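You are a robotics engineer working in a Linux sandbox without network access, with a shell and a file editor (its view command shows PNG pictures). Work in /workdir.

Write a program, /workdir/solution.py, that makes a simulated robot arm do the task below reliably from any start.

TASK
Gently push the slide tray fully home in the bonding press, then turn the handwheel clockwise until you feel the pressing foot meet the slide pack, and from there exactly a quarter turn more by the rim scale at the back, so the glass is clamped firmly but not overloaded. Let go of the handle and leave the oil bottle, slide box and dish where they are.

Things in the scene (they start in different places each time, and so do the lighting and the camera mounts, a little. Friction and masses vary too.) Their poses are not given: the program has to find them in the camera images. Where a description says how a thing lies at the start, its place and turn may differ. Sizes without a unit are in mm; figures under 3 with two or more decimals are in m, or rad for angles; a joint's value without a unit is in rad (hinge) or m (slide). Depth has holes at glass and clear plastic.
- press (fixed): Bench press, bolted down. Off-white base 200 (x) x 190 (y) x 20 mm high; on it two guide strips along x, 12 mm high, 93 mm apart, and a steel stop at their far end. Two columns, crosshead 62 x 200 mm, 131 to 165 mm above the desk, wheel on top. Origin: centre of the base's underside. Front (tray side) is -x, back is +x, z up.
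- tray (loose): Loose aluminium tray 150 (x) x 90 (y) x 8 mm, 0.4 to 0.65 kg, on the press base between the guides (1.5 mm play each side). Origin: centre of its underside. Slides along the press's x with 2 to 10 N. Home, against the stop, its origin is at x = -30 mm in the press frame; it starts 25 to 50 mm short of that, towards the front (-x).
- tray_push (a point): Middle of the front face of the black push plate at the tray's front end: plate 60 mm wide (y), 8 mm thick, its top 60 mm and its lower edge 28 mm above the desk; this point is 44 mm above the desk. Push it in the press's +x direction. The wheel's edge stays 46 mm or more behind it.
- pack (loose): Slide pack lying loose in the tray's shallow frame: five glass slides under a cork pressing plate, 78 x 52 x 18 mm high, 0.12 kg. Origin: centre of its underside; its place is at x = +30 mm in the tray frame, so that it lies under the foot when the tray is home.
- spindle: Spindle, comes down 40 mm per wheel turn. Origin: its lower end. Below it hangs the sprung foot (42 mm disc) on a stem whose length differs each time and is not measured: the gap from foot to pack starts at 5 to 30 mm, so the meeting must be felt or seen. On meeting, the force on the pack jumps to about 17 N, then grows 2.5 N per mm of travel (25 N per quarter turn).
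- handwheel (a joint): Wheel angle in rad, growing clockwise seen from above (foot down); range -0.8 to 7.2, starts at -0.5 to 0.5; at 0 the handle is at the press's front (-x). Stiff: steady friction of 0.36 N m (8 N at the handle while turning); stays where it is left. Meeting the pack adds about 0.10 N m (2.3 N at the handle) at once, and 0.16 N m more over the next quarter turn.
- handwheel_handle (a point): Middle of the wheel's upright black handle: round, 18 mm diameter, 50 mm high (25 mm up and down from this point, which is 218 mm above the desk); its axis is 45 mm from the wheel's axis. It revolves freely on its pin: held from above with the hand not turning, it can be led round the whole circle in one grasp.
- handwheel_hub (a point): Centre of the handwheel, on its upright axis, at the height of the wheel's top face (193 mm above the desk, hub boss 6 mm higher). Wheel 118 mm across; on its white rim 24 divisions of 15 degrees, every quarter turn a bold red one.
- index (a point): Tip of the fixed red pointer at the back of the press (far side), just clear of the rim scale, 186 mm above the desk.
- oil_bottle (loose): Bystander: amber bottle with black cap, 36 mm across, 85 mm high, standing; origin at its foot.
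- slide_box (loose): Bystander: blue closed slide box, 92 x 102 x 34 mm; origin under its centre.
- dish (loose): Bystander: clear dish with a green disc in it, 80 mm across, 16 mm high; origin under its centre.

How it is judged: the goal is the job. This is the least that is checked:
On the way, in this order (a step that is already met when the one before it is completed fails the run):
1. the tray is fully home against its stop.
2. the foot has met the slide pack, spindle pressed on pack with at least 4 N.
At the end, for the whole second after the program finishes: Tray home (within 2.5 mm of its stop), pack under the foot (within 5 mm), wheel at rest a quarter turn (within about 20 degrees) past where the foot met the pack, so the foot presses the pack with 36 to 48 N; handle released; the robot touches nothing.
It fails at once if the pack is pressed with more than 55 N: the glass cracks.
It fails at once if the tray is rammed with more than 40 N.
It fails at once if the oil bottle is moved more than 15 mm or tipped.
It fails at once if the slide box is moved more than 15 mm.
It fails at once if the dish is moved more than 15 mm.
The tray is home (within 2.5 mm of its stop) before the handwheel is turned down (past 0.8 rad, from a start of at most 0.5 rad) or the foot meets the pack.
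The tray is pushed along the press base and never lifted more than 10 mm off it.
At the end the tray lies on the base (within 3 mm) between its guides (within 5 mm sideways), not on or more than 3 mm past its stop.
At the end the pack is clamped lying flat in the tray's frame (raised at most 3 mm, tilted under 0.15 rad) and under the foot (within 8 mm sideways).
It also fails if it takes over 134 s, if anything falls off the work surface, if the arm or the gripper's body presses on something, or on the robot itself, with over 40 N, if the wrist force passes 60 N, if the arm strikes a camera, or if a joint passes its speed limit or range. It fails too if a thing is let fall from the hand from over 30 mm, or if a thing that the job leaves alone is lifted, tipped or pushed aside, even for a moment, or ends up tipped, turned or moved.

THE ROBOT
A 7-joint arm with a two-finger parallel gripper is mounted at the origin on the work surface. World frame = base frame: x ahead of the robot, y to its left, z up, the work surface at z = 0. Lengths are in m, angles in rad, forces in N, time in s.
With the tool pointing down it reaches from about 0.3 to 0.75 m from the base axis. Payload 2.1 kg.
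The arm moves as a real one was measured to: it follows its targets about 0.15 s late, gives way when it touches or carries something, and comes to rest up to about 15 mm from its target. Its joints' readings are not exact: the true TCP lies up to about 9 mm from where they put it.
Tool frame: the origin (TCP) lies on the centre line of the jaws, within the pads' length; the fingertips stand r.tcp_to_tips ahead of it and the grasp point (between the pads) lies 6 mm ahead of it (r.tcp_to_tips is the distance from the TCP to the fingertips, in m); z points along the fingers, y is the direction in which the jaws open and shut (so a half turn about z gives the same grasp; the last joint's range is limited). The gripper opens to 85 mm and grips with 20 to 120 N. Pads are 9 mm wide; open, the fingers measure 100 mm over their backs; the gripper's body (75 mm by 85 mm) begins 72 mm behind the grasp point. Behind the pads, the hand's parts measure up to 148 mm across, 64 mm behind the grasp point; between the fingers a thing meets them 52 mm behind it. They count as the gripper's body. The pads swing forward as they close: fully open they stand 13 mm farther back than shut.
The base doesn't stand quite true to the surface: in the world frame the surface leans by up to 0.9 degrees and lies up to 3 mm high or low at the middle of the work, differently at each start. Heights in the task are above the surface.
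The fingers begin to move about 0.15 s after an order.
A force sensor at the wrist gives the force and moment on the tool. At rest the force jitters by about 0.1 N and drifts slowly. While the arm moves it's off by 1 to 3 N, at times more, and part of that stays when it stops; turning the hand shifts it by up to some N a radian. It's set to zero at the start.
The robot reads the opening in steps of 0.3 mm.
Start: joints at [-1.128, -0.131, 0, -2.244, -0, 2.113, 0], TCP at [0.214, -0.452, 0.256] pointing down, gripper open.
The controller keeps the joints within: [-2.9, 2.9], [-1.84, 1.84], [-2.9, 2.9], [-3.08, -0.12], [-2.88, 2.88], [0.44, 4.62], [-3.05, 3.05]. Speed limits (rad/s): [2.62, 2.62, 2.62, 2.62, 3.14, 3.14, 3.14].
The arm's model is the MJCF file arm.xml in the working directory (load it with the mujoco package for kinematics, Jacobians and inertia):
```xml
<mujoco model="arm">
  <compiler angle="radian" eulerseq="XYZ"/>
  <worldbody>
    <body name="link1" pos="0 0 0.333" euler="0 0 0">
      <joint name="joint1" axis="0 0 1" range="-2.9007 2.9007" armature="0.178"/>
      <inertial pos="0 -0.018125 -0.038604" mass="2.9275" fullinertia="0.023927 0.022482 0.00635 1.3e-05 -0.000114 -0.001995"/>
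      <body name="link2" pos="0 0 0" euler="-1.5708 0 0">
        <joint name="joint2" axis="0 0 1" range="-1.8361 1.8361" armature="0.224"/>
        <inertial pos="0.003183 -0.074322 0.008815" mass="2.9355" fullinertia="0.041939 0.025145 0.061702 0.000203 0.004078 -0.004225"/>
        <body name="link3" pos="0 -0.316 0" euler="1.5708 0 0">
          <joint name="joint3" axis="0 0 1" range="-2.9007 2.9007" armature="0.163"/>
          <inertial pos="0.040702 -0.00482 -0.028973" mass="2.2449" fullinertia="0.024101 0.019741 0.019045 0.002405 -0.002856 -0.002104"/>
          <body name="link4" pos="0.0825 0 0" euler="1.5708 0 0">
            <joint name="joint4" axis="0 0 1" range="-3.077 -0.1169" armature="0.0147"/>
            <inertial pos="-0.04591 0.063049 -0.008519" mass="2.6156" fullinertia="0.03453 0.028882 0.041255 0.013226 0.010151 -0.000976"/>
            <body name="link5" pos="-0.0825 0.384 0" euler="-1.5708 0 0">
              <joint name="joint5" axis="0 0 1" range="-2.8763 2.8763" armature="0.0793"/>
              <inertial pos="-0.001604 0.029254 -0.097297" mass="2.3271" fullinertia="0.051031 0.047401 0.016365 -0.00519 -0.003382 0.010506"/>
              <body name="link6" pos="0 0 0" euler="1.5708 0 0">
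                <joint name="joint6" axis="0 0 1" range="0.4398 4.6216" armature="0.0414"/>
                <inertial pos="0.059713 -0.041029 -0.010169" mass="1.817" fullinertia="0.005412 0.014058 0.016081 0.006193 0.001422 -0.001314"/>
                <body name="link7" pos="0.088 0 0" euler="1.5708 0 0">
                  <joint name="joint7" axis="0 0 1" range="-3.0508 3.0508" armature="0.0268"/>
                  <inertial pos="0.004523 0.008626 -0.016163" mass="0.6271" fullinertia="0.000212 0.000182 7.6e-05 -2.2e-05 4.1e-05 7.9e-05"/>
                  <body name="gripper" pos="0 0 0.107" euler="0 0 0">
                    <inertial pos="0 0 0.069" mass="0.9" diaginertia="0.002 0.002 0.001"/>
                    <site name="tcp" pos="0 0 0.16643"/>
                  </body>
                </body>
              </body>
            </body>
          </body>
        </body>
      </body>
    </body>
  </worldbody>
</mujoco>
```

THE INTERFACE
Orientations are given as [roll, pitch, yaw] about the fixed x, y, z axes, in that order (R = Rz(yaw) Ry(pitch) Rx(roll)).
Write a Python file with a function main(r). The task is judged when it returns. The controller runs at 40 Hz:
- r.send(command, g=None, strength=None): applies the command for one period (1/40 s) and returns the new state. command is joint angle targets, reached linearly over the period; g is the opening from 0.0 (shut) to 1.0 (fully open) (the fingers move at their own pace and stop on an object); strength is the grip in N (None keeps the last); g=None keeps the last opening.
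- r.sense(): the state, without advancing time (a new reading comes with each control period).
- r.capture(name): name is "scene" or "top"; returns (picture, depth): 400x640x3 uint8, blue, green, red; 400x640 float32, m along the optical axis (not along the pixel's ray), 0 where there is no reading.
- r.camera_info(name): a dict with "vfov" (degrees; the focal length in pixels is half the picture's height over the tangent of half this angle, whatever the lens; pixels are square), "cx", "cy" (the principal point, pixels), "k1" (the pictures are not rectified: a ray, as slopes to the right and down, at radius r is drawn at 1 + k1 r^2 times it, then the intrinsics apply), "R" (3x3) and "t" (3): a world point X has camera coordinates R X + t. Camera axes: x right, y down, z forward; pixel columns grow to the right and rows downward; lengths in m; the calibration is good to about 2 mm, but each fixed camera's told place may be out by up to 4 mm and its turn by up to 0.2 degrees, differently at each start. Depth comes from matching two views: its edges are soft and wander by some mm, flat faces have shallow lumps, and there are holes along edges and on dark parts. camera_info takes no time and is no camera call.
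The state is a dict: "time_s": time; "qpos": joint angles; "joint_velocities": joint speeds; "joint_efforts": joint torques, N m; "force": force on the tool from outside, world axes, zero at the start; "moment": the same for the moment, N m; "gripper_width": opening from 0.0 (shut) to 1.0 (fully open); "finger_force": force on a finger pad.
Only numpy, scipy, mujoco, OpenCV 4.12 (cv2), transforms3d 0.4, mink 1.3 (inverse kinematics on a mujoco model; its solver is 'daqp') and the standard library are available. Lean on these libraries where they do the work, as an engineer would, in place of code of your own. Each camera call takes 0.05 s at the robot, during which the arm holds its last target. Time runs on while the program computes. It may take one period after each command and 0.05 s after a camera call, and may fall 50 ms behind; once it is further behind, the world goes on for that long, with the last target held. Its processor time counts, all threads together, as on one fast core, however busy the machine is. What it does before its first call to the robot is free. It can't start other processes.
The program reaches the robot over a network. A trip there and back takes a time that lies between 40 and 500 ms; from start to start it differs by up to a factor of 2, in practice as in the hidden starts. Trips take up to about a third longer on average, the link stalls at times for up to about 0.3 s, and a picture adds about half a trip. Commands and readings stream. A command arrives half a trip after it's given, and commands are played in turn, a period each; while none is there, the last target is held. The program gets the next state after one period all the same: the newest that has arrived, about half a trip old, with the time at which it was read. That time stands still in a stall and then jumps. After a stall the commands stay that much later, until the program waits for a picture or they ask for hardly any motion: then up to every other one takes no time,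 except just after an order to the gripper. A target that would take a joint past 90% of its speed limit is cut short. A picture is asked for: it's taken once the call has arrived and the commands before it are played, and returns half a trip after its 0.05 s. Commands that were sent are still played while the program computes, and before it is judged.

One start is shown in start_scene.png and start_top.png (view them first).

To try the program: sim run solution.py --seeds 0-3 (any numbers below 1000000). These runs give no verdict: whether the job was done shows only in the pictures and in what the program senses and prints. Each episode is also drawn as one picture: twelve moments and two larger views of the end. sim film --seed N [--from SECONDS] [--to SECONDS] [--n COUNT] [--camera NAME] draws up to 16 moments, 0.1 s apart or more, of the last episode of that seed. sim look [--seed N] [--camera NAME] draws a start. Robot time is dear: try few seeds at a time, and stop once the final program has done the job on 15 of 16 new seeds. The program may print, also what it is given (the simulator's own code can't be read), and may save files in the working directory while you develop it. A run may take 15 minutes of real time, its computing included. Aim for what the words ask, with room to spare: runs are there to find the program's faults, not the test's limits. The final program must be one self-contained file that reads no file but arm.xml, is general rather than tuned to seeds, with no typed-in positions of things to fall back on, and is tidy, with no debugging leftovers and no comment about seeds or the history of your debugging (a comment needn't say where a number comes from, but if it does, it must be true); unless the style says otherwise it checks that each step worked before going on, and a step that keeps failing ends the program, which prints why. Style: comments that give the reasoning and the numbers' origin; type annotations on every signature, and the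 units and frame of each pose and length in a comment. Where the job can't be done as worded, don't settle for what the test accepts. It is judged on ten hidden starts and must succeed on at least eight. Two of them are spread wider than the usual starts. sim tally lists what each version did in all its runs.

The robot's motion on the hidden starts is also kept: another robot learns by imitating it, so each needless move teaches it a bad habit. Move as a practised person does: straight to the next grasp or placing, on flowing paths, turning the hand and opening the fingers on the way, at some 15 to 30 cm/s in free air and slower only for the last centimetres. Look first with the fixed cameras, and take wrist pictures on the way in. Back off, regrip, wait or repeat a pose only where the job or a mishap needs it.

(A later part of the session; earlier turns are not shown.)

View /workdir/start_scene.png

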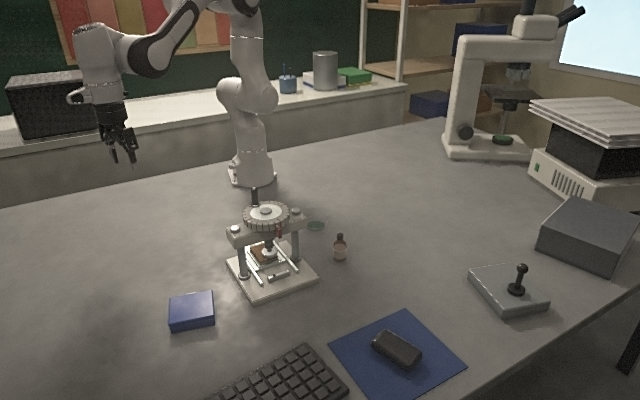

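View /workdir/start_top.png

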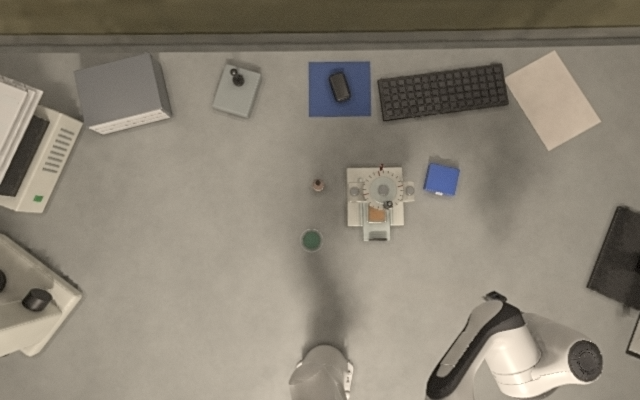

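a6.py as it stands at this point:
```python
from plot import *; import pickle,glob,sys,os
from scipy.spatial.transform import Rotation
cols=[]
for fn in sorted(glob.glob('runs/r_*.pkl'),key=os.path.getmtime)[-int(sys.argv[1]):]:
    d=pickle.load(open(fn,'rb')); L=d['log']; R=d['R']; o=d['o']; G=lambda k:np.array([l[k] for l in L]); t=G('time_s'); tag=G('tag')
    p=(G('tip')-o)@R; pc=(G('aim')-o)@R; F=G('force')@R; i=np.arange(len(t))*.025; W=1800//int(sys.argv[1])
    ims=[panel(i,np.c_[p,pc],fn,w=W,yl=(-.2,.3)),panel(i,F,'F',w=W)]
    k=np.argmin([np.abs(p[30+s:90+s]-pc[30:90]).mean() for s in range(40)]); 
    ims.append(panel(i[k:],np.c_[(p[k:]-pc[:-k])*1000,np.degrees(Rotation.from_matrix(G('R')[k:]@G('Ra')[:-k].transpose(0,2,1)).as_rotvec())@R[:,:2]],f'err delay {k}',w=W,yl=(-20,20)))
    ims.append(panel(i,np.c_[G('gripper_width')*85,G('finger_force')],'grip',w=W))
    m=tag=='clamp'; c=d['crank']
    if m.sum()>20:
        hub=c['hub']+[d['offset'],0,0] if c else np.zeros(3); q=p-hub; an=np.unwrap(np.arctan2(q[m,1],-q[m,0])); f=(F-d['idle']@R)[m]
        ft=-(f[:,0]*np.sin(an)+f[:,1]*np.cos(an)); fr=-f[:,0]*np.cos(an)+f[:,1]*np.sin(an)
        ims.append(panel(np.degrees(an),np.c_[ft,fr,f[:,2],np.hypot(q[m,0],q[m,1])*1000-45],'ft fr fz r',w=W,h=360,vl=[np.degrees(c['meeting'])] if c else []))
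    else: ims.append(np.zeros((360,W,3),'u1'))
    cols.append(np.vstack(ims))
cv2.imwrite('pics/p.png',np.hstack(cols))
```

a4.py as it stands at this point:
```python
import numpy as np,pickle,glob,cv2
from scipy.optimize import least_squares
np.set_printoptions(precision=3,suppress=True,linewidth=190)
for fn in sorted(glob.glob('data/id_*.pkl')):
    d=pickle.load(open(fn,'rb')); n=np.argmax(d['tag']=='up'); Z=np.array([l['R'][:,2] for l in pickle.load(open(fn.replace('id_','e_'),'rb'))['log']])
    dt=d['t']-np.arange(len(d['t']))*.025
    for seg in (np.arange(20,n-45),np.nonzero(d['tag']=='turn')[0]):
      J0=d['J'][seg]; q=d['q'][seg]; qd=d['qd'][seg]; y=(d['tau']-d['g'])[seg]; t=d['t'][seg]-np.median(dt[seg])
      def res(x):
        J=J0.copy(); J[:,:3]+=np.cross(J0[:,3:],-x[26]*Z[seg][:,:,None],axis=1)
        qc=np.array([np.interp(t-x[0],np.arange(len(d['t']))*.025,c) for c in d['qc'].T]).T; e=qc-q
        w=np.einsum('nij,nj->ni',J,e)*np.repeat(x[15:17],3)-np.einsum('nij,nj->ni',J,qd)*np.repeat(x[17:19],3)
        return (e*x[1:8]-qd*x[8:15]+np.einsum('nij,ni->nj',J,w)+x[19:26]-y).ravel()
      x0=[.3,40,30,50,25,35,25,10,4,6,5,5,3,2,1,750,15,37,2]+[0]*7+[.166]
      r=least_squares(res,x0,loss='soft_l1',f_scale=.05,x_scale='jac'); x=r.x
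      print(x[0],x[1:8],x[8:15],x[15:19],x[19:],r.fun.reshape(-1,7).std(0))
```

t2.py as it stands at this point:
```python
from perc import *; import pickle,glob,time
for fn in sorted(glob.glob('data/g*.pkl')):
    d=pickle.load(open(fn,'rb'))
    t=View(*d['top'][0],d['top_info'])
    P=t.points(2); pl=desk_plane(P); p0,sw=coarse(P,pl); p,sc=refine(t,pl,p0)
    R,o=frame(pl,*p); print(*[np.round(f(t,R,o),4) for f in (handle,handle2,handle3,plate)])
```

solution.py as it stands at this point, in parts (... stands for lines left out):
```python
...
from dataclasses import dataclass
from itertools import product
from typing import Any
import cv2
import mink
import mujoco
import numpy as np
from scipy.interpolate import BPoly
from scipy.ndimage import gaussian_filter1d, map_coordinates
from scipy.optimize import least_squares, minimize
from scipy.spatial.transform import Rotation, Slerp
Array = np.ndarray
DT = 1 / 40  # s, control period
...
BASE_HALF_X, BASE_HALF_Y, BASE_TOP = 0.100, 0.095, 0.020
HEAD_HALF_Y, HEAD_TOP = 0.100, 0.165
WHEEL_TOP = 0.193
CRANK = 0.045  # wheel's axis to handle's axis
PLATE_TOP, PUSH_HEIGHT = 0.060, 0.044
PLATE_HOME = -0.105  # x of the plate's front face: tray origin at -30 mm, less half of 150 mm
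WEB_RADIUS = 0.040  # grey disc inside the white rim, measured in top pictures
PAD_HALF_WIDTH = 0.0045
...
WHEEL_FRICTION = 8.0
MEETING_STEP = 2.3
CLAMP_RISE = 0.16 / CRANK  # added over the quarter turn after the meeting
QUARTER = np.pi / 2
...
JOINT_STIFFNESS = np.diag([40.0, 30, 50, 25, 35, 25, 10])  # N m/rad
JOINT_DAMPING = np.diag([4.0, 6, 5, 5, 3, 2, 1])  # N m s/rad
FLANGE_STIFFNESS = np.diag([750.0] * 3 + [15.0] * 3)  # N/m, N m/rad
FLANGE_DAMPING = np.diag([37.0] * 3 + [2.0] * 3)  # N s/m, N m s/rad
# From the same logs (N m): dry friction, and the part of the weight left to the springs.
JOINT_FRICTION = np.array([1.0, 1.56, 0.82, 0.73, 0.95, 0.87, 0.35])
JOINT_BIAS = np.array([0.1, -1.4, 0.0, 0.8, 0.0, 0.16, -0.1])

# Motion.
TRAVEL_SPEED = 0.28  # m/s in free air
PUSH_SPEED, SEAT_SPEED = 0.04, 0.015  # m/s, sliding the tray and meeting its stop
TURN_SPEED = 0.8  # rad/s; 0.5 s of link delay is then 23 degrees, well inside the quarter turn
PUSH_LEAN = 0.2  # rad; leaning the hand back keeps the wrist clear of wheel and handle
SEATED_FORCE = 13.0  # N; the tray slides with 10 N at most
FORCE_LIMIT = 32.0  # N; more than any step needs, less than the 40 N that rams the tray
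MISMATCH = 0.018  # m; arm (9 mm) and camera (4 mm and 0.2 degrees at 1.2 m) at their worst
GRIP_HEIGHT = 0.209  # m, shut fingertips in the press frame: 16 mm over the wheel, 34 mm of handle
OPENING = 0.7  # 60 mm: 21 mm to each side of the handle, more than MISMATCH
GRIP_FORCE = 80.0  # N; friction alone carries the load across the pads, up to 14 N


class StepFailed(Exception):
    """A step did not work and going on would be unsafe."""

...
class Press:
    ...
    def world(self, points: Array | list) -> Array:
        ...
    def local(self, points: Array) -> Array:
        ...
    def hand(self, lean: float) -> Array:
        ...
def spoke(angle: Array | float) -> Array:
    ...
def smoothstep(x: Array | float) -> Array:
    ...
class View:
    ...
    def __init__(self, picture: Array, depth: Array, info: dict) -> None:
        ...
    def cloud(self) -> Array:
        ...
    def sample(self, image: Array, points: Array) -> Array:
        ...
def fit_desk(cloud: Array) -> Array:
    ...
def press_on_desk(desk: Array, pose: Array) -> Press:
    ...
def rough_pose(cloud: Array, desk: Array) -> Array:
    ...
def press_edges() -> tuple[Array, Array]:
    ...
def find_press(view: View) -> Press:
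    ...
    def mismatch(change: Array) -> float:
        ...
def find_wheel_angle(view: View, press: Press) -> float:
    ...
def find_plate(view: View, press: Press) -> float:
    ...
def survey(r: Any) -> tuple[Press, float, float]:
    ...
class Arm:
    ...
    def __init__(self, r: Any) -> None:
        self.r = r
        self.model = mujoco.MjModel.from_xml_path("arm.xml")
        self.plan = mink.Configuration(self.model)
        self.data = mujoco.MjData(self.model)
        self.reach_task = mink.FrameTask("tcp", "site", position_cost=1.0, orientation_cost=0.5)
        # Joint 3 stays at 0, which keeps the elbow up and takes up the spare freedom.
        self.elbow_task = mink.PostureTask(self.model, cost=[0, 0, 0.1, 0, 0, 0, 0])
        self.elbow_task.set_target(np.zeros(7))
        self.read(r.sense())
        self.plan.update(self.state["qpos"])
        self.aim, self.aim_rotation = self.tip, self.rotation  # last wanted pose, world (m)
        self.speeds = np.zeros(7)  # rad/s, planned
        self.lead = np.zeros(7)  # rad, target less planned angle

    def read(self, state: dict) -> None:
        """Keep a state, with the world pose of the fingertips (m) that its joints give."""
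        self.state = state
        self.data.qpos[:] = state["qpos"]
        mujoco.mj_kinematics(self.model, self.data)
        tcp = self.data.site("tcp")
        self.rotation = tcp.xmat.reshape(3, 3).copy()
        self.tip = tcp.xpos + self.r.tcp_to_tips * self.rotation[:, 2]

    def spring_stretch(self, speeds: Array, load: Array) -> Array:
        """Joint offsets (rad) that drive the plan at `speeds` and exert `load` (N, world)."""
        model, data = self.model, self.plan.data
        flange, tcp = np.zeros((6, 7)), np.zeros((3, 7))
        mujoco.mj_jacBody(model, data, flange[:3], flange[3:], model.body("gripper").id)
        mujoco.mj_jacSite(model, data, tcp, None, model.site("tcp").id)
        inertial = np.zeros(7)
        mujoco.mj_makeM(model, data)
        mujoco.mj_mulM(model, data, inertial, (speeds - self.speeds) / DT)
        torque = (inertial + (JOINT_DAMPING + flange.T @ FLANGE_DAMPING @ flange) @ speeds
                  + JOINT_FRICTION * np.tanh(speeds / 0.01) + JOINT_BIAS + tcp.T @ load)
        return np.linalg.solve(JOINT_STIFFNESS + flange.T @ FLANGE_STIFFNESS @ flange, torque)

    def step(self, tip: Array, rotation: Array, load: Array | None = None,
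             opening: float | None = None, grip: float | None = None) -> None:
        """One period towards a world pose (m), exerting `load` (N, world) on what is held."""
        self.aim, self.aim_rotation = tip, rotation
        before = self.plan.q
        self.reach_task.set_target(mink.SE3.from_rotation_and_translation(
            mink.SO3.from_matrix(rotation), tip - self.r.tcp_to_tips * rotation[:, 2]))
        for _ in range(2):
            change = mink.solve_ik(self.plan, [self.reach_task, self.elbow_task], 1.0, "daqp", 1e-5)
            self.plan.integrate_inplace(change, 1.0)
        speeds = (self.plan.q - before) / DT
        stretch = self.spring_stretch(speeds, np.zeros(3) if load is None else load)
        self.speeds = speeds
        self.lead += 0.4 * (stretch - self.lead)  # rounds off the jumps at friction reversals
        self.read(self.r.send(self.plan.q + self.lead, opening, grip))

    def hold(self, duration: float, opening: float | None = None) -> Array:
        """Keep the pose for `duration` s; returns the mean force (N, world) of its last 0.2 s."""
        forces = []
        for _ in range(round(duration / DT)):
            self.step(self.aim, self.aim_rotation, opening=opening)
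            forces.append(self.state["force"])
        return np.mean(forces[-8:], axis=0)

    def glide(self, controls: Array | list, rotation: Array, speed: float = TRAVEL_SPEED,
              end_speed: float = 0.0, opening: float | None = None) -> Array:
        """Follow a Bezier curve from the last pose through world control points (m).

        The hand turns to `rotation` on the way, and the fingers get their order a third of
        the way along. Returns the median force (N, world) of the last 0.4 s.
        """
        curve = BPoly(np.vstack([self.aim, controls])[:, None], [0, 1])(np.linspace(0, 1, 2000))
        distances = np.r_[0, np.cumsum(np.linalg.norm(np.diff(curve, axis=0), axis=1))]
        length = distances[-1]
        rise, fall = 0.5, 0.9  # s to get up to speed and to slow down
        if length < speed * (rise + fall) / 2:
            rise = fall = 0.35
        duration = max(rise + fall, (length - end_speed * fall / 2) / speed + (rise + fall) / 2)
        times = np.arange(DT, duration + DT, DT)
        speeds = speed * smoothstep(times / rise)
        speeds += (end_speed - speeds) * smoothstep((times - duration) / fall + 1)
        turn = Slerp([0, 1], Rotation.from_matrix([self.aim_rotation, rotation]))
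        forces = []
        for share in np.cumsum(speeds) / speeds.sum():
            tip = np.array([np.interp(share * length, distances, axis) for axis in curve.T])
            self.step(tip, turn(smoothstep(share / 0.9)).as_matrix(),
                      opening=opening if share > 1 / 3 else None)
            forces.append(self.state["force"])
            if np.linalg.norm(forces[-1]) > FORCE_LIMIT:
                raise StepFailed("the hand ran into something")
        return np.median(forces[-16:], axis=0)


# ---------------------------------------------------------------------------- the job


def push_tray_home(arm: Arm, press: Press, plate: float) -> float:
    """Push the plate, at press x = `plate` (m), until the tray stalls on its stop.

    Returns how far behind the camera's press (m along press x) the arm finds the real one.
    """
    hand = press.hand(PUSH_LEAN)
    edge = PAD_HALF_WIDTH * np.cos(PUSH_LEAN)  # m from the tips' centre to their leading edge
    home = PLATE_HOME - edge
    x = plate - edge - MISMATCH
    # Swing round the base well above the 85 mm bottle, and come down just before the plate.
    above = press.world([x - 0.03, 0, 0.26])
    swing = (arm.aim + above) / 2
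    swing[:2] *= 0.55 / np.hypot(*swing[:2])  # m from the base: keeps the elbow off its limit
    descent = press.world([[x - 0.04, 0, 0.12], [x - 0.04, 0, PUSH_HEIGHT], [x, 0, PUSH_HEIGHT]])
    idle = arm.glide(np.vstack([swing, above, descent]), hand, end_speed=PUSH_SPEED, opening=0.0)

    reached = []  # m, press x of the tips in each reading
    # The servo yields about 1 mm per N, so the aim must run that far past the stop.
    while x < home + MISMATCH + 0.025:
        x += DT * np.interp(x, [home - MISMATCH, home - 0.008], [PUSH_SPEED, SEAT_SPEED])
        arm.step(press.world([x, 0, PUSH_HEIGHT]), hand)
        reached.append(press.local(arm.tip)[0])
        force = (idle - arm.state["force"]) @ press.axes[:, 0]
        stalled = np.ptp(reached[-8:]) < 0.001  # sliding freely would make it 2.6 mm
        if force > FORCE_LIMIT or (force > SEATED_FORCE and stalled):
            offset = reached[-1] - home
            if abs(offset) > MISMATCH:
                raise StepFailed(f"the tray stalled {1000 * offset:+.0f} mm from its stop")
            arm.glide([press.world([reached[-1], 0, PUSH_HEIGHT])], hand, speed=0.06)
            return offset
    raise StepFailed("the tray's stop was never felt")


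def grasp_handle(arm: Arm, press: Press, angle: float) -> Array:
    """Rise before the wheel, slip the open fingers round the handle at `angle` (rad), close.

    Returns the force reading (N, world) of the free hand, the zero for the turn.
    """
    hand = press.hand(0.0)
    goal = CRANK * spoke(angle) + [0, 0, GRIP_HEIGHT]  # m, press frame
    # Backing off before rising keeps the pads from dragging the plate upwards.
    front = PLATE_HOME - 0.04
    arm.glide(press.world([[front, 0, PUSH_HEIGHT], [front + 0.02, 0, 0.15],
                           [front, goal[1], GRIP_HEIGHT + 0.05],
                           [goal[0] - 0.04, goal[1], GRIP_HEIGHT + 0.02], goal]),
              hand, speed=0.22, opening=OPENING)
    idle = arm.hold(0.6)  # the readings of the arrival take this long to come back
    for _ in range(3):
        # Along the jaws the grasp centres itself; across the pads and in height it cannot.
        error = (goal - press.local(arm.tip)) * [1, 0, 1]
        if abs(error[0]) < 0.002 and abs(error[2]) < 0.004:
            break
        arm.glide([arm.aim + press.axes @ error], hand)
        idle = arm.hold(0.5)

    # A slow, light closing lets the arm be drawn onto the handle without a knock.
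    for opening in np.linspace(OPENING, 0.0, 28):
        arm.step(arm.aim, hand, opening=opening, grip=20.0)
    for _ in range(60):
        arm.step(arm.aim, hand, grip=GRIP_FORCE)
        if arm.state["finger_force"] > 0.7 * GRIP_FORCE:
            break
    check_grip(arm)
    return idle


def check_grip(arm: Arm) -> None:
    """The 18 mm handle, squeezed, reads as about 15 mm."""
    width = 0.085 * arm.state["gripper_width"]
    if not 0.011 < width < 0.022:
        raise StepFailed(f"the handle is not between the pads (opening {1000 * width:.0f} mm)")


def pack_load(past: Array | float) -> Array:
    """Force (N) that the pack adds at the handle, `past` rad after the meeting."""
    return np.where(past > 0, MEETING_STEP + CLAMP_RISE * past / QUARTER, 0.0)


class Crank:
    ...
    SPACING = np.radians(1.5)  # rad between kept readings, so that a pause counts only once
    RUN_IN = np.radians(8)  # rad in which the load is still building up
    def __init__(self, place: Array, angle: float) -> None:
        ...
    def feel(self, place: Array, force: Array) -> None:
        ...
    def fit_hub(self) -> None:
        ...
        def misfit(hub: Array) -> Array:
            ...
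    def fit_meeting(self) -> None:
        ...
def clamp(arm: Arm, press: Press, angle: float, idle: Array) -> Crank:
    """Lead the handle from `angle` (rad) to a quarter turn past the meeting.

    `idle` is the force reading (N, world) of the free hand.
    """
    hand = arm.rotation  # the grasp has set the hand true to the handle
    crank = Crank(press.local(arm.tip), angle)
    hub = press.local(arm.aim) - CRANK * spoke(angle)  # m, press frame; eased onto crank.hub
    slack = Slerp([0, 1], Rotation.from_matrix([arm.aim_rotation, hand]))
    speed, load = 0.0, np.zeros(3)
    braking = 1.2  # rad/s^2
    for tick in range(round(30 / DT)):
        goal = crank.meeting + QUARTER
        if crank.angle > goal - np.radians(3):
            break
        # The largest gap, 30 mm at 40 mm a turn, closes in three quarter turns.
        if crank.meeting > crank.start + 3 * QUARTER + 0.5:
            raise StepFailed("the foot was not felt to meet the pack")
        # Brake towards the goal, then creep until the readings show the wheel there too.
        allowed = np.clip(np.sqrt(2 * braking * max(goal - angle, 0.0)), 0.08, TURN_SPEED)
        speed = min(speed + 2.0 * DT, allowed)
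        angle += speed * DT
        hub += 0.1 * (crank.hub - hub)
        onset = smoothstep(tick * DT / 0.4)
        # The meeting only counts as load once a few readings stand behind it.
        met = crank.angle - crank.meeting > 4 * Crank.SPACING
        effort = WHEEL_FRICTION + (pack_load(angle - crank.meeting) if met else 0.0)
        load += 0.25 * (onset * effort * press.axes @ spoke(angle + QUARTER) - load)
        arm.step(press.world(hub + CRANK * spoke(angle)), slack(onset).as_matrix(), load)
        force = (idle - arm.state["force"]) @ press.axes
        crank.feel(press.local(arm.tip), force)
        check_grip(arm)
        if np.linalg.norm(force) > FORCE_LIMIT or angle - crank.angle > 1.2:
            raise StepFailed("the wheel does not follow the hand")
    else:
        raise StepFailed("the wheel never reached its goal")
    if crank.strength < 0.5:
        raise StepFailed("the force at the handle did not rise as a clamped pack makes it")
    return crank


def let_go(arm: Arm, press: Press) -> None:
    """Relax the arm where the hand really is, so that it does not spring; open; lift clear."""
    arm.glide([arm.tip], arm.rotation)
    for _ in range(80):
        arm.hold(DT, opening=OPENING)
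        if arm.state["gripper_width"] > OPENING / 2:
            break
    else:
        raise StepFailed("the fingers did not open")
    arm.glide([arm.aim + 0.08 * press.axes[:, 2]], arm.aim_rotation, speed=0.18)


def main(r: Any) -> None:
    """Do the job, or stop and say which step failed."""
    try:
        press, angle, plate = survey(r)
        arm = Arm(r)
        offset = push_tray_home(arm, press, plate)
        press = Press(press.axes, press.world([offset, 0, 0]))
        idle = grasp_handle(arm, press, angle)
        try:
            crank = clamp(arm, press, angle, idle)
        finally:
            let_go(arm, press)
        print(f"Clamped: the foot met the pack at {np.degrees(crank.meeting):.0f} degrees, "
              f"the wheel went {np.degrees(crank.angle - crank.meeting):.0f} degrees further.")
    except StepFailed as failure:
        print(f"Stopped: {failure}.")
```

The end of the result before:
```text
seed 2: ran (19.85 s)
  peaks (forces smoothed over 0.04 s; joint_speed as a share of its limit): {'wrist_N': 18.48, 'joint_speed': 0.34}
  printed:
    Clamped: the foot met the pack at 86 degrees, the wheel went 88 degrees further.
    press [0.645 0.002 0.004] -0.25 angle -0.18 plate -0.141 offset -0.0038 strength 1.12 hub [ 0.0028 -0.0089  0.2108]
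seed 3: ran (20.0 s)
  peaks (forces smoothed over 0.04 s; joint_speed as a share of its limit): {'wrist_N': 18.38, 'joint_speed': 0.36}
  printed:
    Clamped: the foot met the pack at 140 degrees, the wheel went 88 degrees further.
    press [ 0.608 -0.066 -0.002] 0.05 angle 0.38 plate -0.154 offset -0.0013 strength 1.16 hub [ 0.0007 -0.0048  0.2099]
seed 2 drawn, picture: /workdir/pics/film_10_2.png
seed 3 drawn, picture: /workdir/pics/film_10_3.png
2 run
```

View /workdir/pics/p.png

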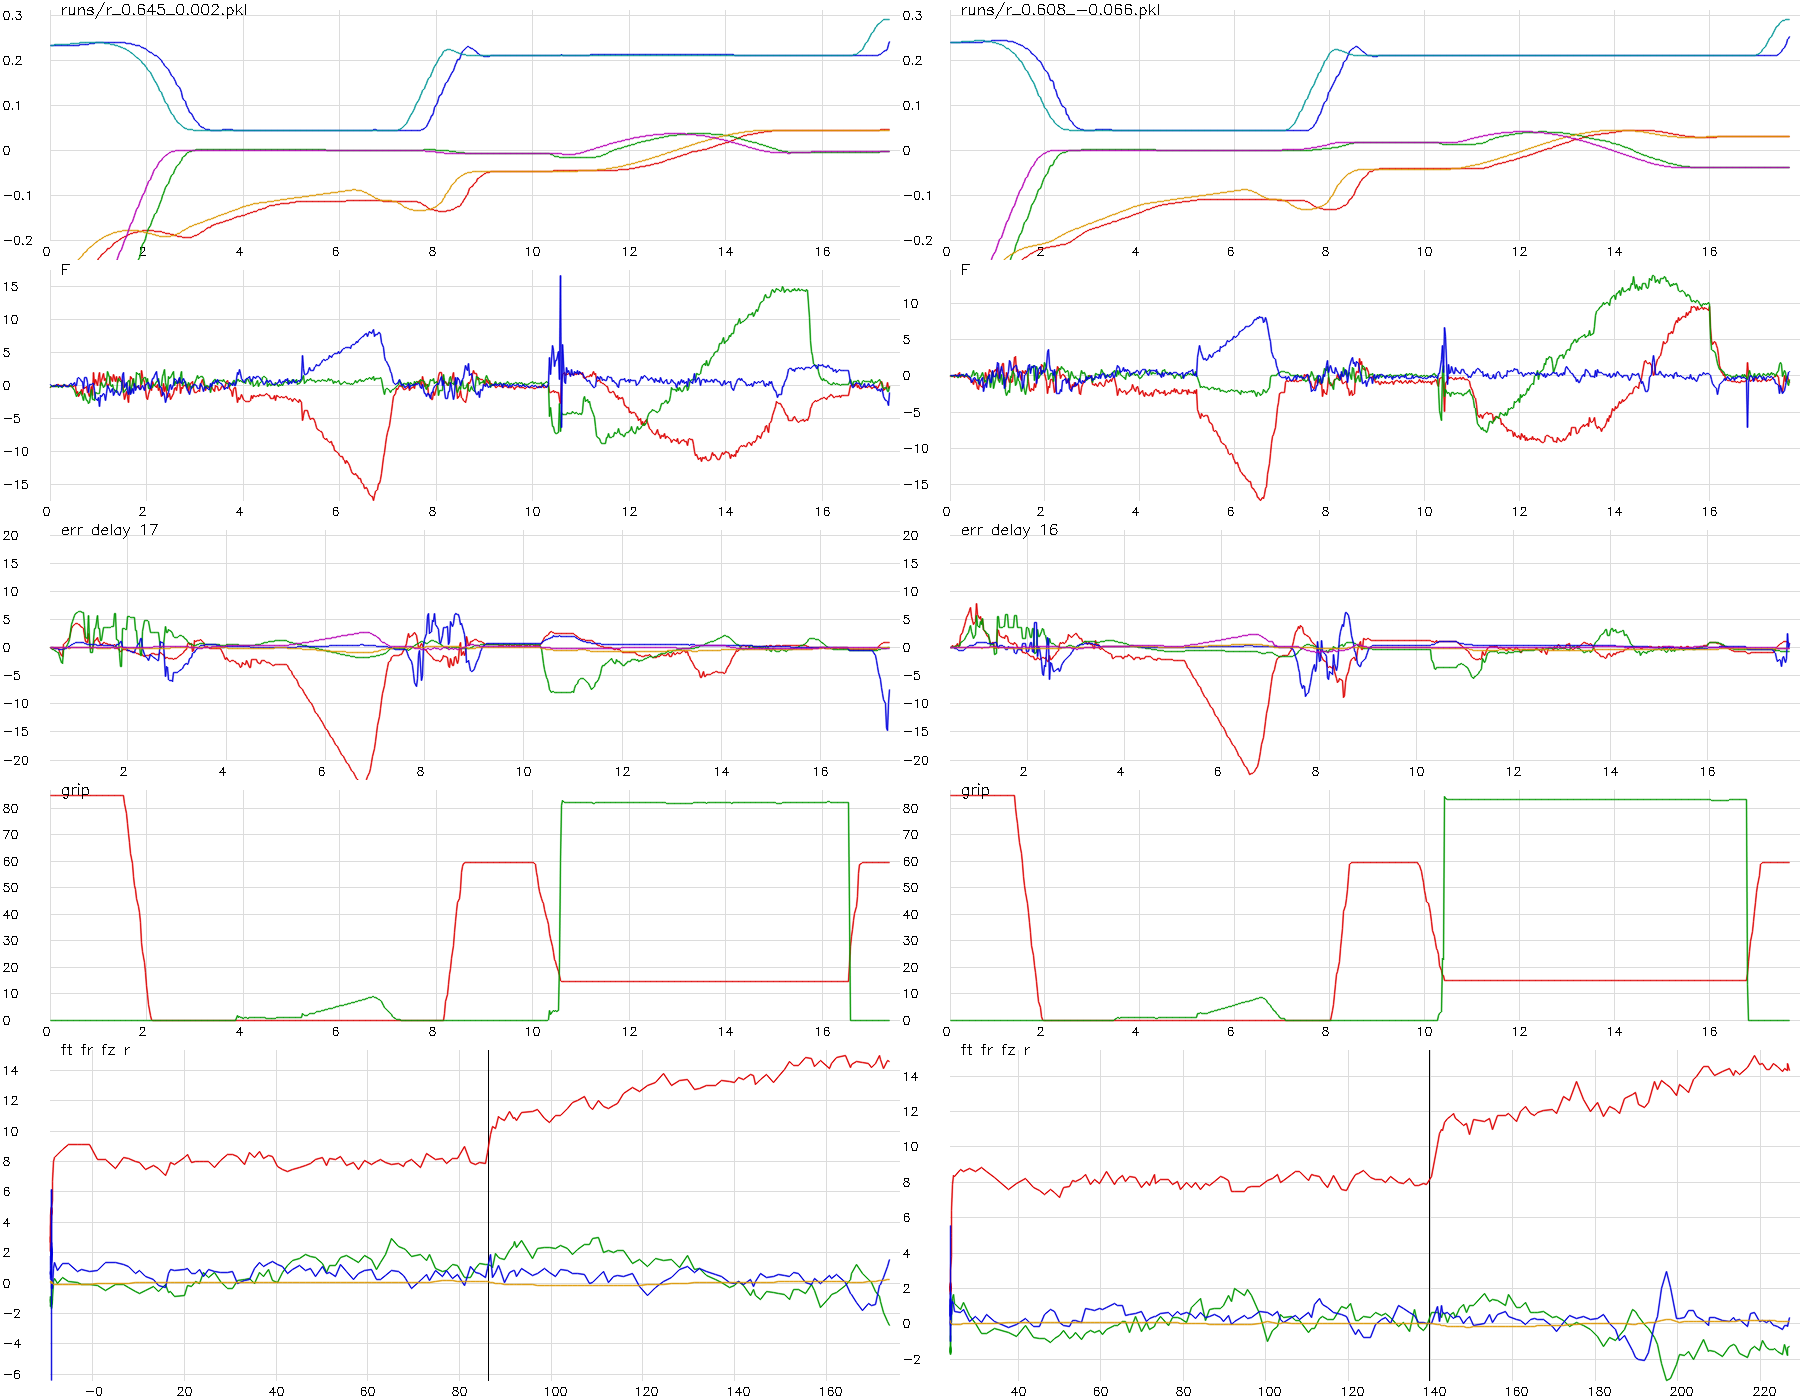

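```bash
cd /workdir; python - <<'E'
s=open('solution.py').read()
def rep(a,b):
    global s
    assert s.count(a)==1,a
    s=s.replace(a,b)
rep("0.04, 0.015  #","0.045, 0.02  #")
rep("sliding freely would make it 2.6 mm","sliding freely would make it 3.5 mm")
rep("""            arm.glide([press.world([reached[-1], 0, PUSH_HEIGHT])], hand, speed=0.06)
""","")
a=s.index("    def hold("); b=s.index("    def glide(")
s=s[:a]+'''    def settle(self) -> None:
        """Keep the pose until the readings, which come a link's trip late, show the arrival."""
        for _ in range(round(1.5 / DT)):
            self.step(self.aim, self.aim_rotation)
            still = np.abs(self.state["joint_velocities"]).max() < 0.01
            if still and np.linalg.norm(self.tip - self.aim) < 0.01:
                return

'''+s[b:]
a=s.index("def grasp_handle("); b=s.index("def pack_load(")
s=s[:a]+'''def holds_handle(arm: Arm) -> bool:
    """Squeezed flat between the pads, the 18 mm handle reads as about 15 mm."""
    return 0.013 < 0.085 * arm.state["gripper_width"] < 0.021


def open_fingers(arm: Arm) -> None:
    """Relax the arm where the hand really is, so that it does not spring, and open."""
    arm.glide([arm.tip], arm.rotation, opening=OPENING)
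    for _ in range(round(2 / DT)):
        if arm.state["gripper_width"] > OPENING / 2:
            return
        arm.step(arm.aim, arm.aim_rotation)
    raise StepFailed("the fingers did not open")


def close_at(arm: Arm, press: Press, goal: Array) -> Array:
    """Close with the tips at `goal` (m, press frame); returns the free hand's force (N, world)."""
    arm.settle()
    for _ in range(3):
        # Along the jaws the grasp centres itself; across the pads and in height it cannot.
        error = (goal - press.local(arm.tip)) * [1, 0, 1]
        if abs(error[0]) < 0.0025 and abs(error[2]) < 0.004:
            break
        arm.glide([arm.aim + press.axes @ error], arm.aim_rotation)
        arm.settle()
    # A slow, light closing lets the arm be drawn onto the handle without a knock.
    forces = []
    for opening in np.linspace(OPENING, 0.0, 28):
        arm.step(arm.aim, arm.aim_rotation, opening=opening, grip=20.0)
        forces.append(arm.state["force"])
    for _ in range(round(1.5 / DT)):
        arm.step(arm.aim, arm.aim_rotation, grip=GRIP_FORCE)
        if arm.state["finger_force"] > 0.7 * GRIP_FORCE:
            break
    return np.mean(forces[:8], axis=0)  # read before the fingers reach the handle


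def grasp_handle(arm: Arm, press: Press, angle: float) -> Array:
    """Rise before the wheel, slip the open fingers round the handle at `angle` (rad), close.

    Returns the force reading (N, world) of the free hand, the zero for the turn.
    """
    hand = press.hand(0.0)
    handle = CRANK * spoke(angle) + [0, 0, GRIP_HEIGHT]  # m, press frame
    # The doubled first point backs the pads off before they rise, or they would lift the tray.
    front = PLATE_HOME - 0.035
    arm.glide(press.world([[front, 0, PUSH_HEIGHT], [front, 0, PUSH_HEIGHT], [front, 0, 0.17],
                           [front, handle[1], GRIP_HEIGHT + 0.05],
                           handle + [-0.04, 0, 0.02], handle]), hand, speed=0.22, opening=OPENING)
    # A miss can only be across the pads, so further tries are made to either side.
    for shift in (0.0, 0.007, -0.007):  # m along press x
        goal = handle + [shift, 0, 0]
        if shift:
            arm.glide([press.world(goal)], hand)
        idle = close_at(arm, press, goal)
        if holds_handle(arm):
            return idle
        open_fingers(arm)
    raise StepFailed("three grasps missed the handle")


'''+s[b:]
rep("""        check_grip(arm)
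""","""        if not holds_handle(arm):
            raise StepFailed("the handle slipped out of the pads")
""")
a=s.index("def let_go("); b=s.index("def main(")
s=s[:a]+'''def let_go(arm: Arm, press: Press) -> None:
    """Open, and lift the fingers 70 mm: twice their overlap with the handle."""
    open_fingers(arm)
    arm.glide([arm.aim + 0.07 * press.axes[:, 2]], arm.aim_rotation, speed=0.18)


'''+s[b:]
open('solution.py','w').write(s)
E
cat > a7.py <<'E'
import pickle,glob,sys,os,numpy as np
np.set_printoptions(precision=1,suppress=True,linewidth=190)
for fn in sorted(glob.glob('runs/r_*.pkl'),key=os.path.getmtime)[-int(sys.argv[1]):]:
    d=pickle.load(open(fn,'rb')); L=d['log']; G=lambda k:np.array([l[k] for l in L]); tag=G('tag'); k=tag=='clamp'
    if not d['crank']: print(fn,'no crank'); continue
    i=np.nonzero((tag=='grasp_handle')&(G('gripper_width')>.65))[0][-1]
    Rt=G('R'); Ft=np.einsum('nij,ni->nj',Rt,G('force')-d['idle']); Mt=np.einsum('nij,ni->nj',Rt,G('moment')-G('moment')[i])
    off=np.linalg.lstsq(np.c_[Ft[k,1],-Ft[k,0],np.ones(k.sum())],Mt[k,2],rcond=None)[0]*1000
    c=d['crank']; p=(G('tip')-d['o'])@d['R']-[d['offset'],0,0]; q=p-c['hub']; an=np.degrees(np.unwrap(np.arctan2(q[i:,1],-q[i:,0]))); j=np.argmax(k)
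    w=G('gripper_width')[k]*85; e=np.nonzero(k)[0][-1]; rel=np.nonzero((tag=='let_go')&(G('finger_force')>30))[0][-1]
    goal=np.array([-.045*np.cos(d['angle']),.045*np.sin(d['angle']),.209])
    print(fn[7:-4].ljust(13),'pad',off[:2],'hub',c['hub']*1e3,'off %.1f'%(d['offset']*1e3),'arr',(p[i]-goal)*1e3,'kick %.1f'%(an[j-i]-np.degrees(d['angle'])),'gap %.0f'%(np.degrees(c['meeting'])-an[j-i]),'past %.1f'%(an[rel-i]-np.degrees(c['meeting'])),'w',np.array([w.min(),w.max()]),'str %.2f'%c['strength'],'T',np.array([(tag==t).sum()/40 for t in('push_tray_home','grasp_handle','clamp','let_go')]))
E
cat solution.py tail.py > dev.py; sim run dev.py --seeds 4-7; python a6.py 4; python a7.py 6
```

View /workdir/pics/p.png

```text
seed 4: ran (20.28 s)
  peaks (forces smoothed over 0.04 s; joint_speed as a share of its limit): {'wrist_N': 23.41, 'joint_speed': 0.34}
  printed:
    Clamped: the foot met the pack at 156 degrees, the wheel went 87 degrees further.
    press [ 0.628 -0.065  0.004] -0.26 angle -0.0 plate -0.14 offset 0.0032 strength 1.0 hub [ 0.0019 -0.0061  0.2107]
seed 5: ran (17.47 s)
  peaks (forces smoothed over 0.04 s; joint_speed as a share of its limit): {'wrist_N': 20.27, 'joint_speed': 0.37}
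  printed:
    Clamped: the foot met the pack at 95 degrees, the wheel went 87 degrees further.
    press [0.59  0.026 0.   ] -0.13 angle 0.17 plate -0.1525 offset 0.0011 strength 0.99 hub [ 0.0024 -0.0074  0.2104]
seed 6: ran (18.52 s)
  peaks (forces smoothed over 0.04 s; joint_speed as a share of its limit): {'wrist_N': 23.96, 'joint_speed': 0.39}
  printed:
    Clamped: the foot met the pack at 148 degrees, the wheel went 87 degrees further.
    press [ 0.564 -0.051  0.002] -0.07 angle 0.25 plate -0.1305 offset -0.0001 strength 1.15 hub [ 0.0013 -0.0057  0.2102]
seed 7: ran (20.93 s)
  peaks (forces smoothed over 0.04 s; joint_speed as a share of its limit): {'wrist_N': 21.52, 'joint_speed': 0.37}
  printed:
    Clamped: the foot met the pack at 153 degrees, the wheel went 87 degrees further.
    press [ 0.592 -0.031  0.001] -0.16 angle -0.45 plate -0.1475 offset 0.0013 strength 1.14 hub [ 0.002  -0.0057  0.21  ]
seed 4 drawn, picture: /workdir/pics/film_14_4.png
seed 5 drawn, picture: /workdir/pics/film_14_5.png
seed 6 drawn, picture: /workdir/pics/film_14_6.png
seed 7 drawn, picture: /workdir/pics/film_14_7.png
4 run
0.645_0.002   pad [-2.2 -5.2] hub [  2.8  -8.9 210.8] off -3.8 arr [0.4 0.6 0.7] kick 1.3 gap 95 past 88.0 w [14.4 14.4] str 1.12 T [7.1 3.5 4.7 2.1]
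0.608_-0.066  pad [ 0.7 -4.7] hub [  0.7  -4.8 209.9] off -1.3 arr [ 1.2 -0.3  0.4] kick 1.6 gap 116 past 88.5 w [15. 15.] str 1.16 T [7.  3.5 5.2 2.1]
0.590_0.026   pad [-1.3 -6. ] hub [  2.4  -7.4 210.4] off 1.1 arr [1.2 0.7 0.3] kick 2.1 gap 83 past 88.6 w [14.7 14.7] str 0.99 T [6.2 3.2 4.3 1.6]
0.564_-0.051  pad [-0.1 -4.4] hub [  1.3  -5.7 210.2] off -0.1 arr [1.4 1.2 0.3] kick 1.9 gap 132 past 88.4 w [15. 15.] str 1.15 T [5.5 3.5 5.6 1.7]
0.628_-0.065  pad [-1.2 -5.6] hub [  1.9  -6.1 210.7] off 3.2 arr [0.7 0.8 0.7] kick 1.2 gap 155 past 87.8 w [14.7 14.7] str 1.00 T [6.1 3.7 6.2 1.7]
0.592_-0.031  pad [ 0.3 -5. ] hub [  2.   -5.7 210. ] off 1.3 arr [1.1 0.9 0.4] kick 0.9 gap 178 past 88.4 w [15. 15.] str 1.14 T [6.  3.5 6.8 1.9]
```

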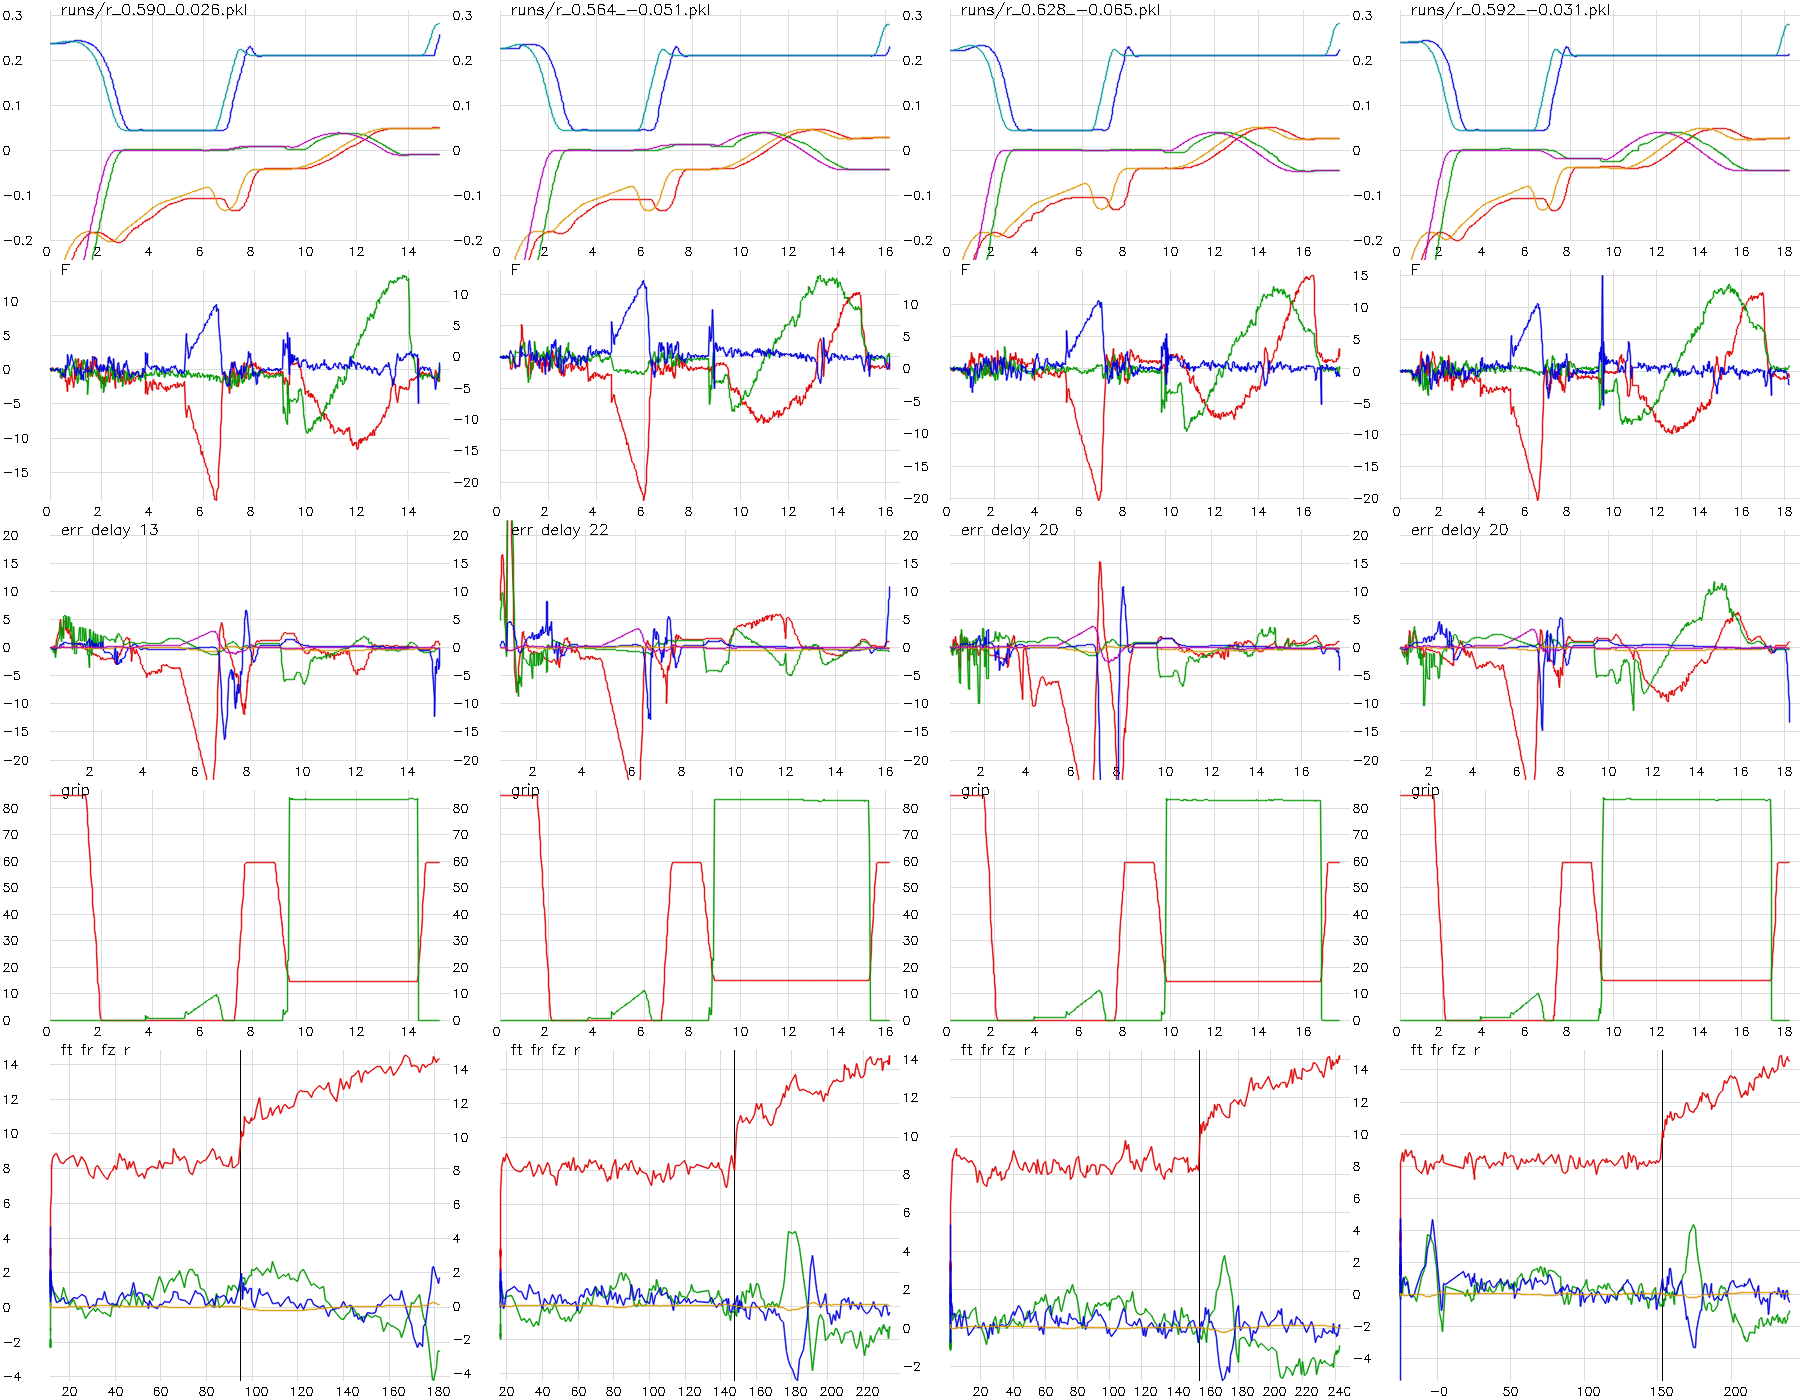

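```bash
cd /workdir; python - <<'E'
s=open('solution.py').read()
def rep(a,b):
    global s
    assert s.count(a)==1,a
    s=s.replace(a,b)
rep("""
# Motion.
""","""# Grasps of the handle show the fingers 5 to 12 mm to one side of where the joints put them.
FINGER_SKEW = -0.0065  # m along tool y

# Motion.
""")
rep("OPENING = 0.7  # 60 mm: 21 mm to each side","OPENING = 0.75  # 64 mm: 23 mm to each side")
rep("""        self.read(r.sense())
""","""        self.tcp_to_tip = np.array([0.0, FINGER_SKEW, r.tcp_to_tips])  # m, tool frame
        self.read(r.sense())
""")
rep("tcp.xpos + self.r.tcp_to_tips * self.rotation[:, 2]","tcp.xpos + self.rotation @ self.tcp_to_tip")
rep("tip - self.r.tcp_to_tips * rotation[:, 2]","tip - rotation @ self.tcp_to_tip")
rep("""        mujoco.mj_mulM(model, data, inertial, (speeds - self.speeds) / DT)
""","""        # Smooth paths stay under 8 rad/s^2; the cap keeps an abrupt stop from kicking the arm.
        mujoco.mj_mulM(model, data, inertial, np.clip((speeds - self.speeds) / DT, -8, 8))
""")
rep('''    def settle(self)''','''    def relax(self) -> None:
        """Take 0.3 s to bring the aim to where the hand really is, so that it stops pressing."""
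        start, end = self.aim, self.tip
        for share in smoothstep(np.linspace(0, 1, 13)[1:]):
            self.step(start + share * (end - start), self.aim_rotation)

    def settle(self)''')
rep('''    """Relax the arm where the hand really is, so that it does not spring, and open."""
    arm.glide([arm.tip], arm.rotation, opening=OPENING)
''','''    """Open, relaxing first so that the freed arm does not spring against the handle."""
    arm.relax()
''')
rep("""        arm.step(arm.aim, arm.aim_rotation)
    raise StepFailed("the fingers""","""        arm.step(arm.aim, arm.aim_rotation, opening=OPENING)
    raise StepFailed("the fingers""")
rep("""    try:
        press, angle, plate = survey(r)
        arm = Arm(r)
""","""    arm = Arm(r)
    try:
        press, angle, plate = survey(r)
""")
rep("""    except StepFailed as failure:
""","""    except StepFailed as failure:
        arm.relax()
""")
rep("goal - np.radians(3)","goal - np.radians(2)")
open('solution.py','w').write(s)
E
cat > t4.py <<'E'
import solution as S,pickle,glob,numpy as np
views=[]
for fn in sorted(glob.glob('data/g*.pkl')): d=pickle.load(open(fn,'rb')); views+=[(*c,d['top_info']) for c in d['top']]
runs=[pickle.load(open(f,'rb')) for f in sorted(glob.glob('runs/*.pkl'))]
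views+=[d['view'] for d in runs]
for a in views:
    v=S.View(*a); p=S.find_press(v); q=p.local(v.cloud()); m=(abs(q[:,1])<.04)&(q[:,0]>-.19)&(q[:,0]<-.09)&(q[:,2]>.016)&(q[:,2]<.07)
    print(round(S.find_plate(v,p),4),m.sum(),np.percentile(q[m,0],[0,3,5]).round(4))
rng=np.random.default_rng(0); errs=[]
from scipy.ndimage import gaussian_filter1d as gf
for d in runs:
    c=d['crank']; P=np.array(c['places']); F=np.array(c['forces']); s=P-c['hub']; an=np.unwrap(np.arctan2(s[:,1],-s[:,0]))
    for trial in range(12):
        k=1 if trial%2 else np.searchsorted(an,c['meeting']-np.radians(40))
        n=gf(rng.normal(size=F.shape),3,axis=0); n*=.7/n.std(); n+=rng.uniform(-3,3,3)+np.linspace(0,1,len(F))[:,None]*rng.uniform(-2,2,3)
        cr=S.Crank(P[k],an[k]+rng.normal()*.05)
        for p_,f in zip(P[k+1:],(F+n)[k+1:]):
            cr.feel(p_,f)
            if cr.angle>cr.meeting+S.QUARTER-.03: break
        errs.append((np.degrees(cr.meeting-c['meeting']),cr.strength))
e=np.array(errs); print(np.sort(e[:,0]).round(0),np.sort(e[:,1]).round(2)[:8])
class R:
    tcp_to_tips=.025
    def __init__(s): s.st=dict(pickle.load(open(glob.glob('data/g*')[0],'rb'))['s']); s.Q=[]; s.E=[]
    def sense(s): return s.st
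    def send(s,q,g=None,st=None): s.Q.append(q); s.E.append(0); s.st=dict(s.st,qpos=s.arm.plan.q); return s.st
for rad,az,yaw in [(.5,0,0),(.53,.5,.3),(.53,-.5,-.5),(.53,0,.5),(.7,0,.4),(.72,.4,0),(.74,-.3,0)]:
    r=R(); r.arm=arm=S.Arm(r); p=S.press_on_desk(np.zeros(3),np.array([rad*np.cos(az),rad*np.sin(az),az+yaw]))
    try: S.push_tray_home(arm,p,-.155)
    except S.StepFailed: pass
    try: S.grasp_handle(arm,p,0.)
    except S.StepFailed: pass
    for a in np.arange(0,6.3,.02): arm.step(p.world(S.CRANK*S.spoke(a)+[0,0,.209]),p.hand(0))
    Q=np.array(r.Q); print(rad,az,yaw,(abs(np.diff(Q,axis=0)).max(0)*40).round(1),Q.min(0).round(2),Q.max(0).round(2))
E
python t4.py
```

```text
-0.154 99 [-0.1499 -0.1488 -0.1483]
-0.154 104 [-0.1549 -0.1492 -0.149 ]
-0.147 103 [-0.1524 -0.1496 -0.1477]
-0.147 105 [-0.1508 -0.1485 -0.1475]
-0.141 85 [-0.1412 -0.1388 -0.1377]
-0.141 84 [-0.1461 -0.1398 -0.1381]
-0.1355 85 [-0.1385 -0.1373 -0.1365]
-0.1355 82 [-0.1363 -0.1348 -0.134 ]
-0.1525 105 [-0.1533 -0.151  -0.1478]
-0.1525 113 [-0.154  -0.152  -0.1513]
-0.14 86 [-0.1427 -0.1397 -0.1389]
-0.1405 86 [-0.1426 -0.1407 -0.1394]
-0.1305 73 [-0.1356 -0.131  -0.13  ]
-0.1525 105 [-0.1533 -0.151  -0.1478]
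-0.1475 101 [-0.1513 -0.1456 -0.1438]
-0.154 99 [-0.1499 -0.1488 -0.1483]
-0.14 86 [-0.1427 -0.1397 -0.1389]
-0.141 85 [-0.1412 -0.1388 -0.1377]
[-134. -125.  -88.  -40.  -38.  -29.  -14.  -14.  -11.   -0.   -0.   -0.
   -0.   -0.   -0.   -0.   -0.   -0.   -0.   -0.   -0.   -0.   -0.   -0.
   -0.   -0.   -0.   -0.   -0.   -0.   -0.   -0.   -0.   -0.   -0.   -0.
   -0.   -0.   -0.   -0.   -0.   -0.    0.    0.    0.    0.    0.    0.
    0.    2.    2.    2.    2.    2.    2.    2.    2.    2.    3.    3.
    3.    4.    4.    4.    4.    5.    9.   11.   15.   24.   39.   67.] [0.51 0.51 0.53 0.57 0.58 0.61 0.67 0.73]
0.5 0 0 [0.8 5.  0.5 4.  0.6 1.5 0.7] [-1.12 -0.96 -0.02 -3.15 -0.02  2.07 -0.25] [ 0.09  0.03  0.01 -2.1   0.08  3.06  0.09]
0.53 0.5 0.3 [1.3 4.  0.2 4.  1.2 1.3 1.3] [-1.12 -0.75 -0.02 -3.03 -0.03  2.08 -0.92] [ 0.59  0.13  0.01 -1.98  0.51  2.99  0.08]
0.53 -0.5 -0.5 [1.6 3.9 0.3 3.9 1.4 1.3 1.7] [-1.12 -0.6  -0.02 -2.95 -0.57  2.08  0.  ] [-0.19  0.11  0.01 -2.    0.03  2.91  1.25]
0.53 0 0.5 [1.6 3.8 0.2 3.8 1.3 1.3 1.6] [-1.12 -0.54 -0.02 -2.92 -0.03  2.08 -1.29] [ 0.09  0.13  0.01 -1.98  0.57  2.9   0.06]
0.7 0 0.4 [1.5 4.1 0.4 5.4 0.7 2.4 1.3] [-1.12 -0.25 -0.02 -2.48 -0.03  1.78 -0.89] [ 0.06  0.72  0.01 -1.07  0.35  2.82  0.07]
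0.72 0.4 0 [0.6 4.5 0.2 6.1 0.2 2.7 0.5] [-1.13 -0.43 -0.02 -2.58 -0.02  1.71 -0.21] [ 0.46  0.83  0.01 -0.9   0.08  2.9   0.12]
0.74 -0.3 0 [0.6 4.8 0.2 6.7 0.1 2.9 0.5] [-1.12 -0.22 -0.02 -2.48 -0.02  1.54 -0.09] [-0.24  1.05  0.01 -0.49  0.04  2.87  0.1 ]
```

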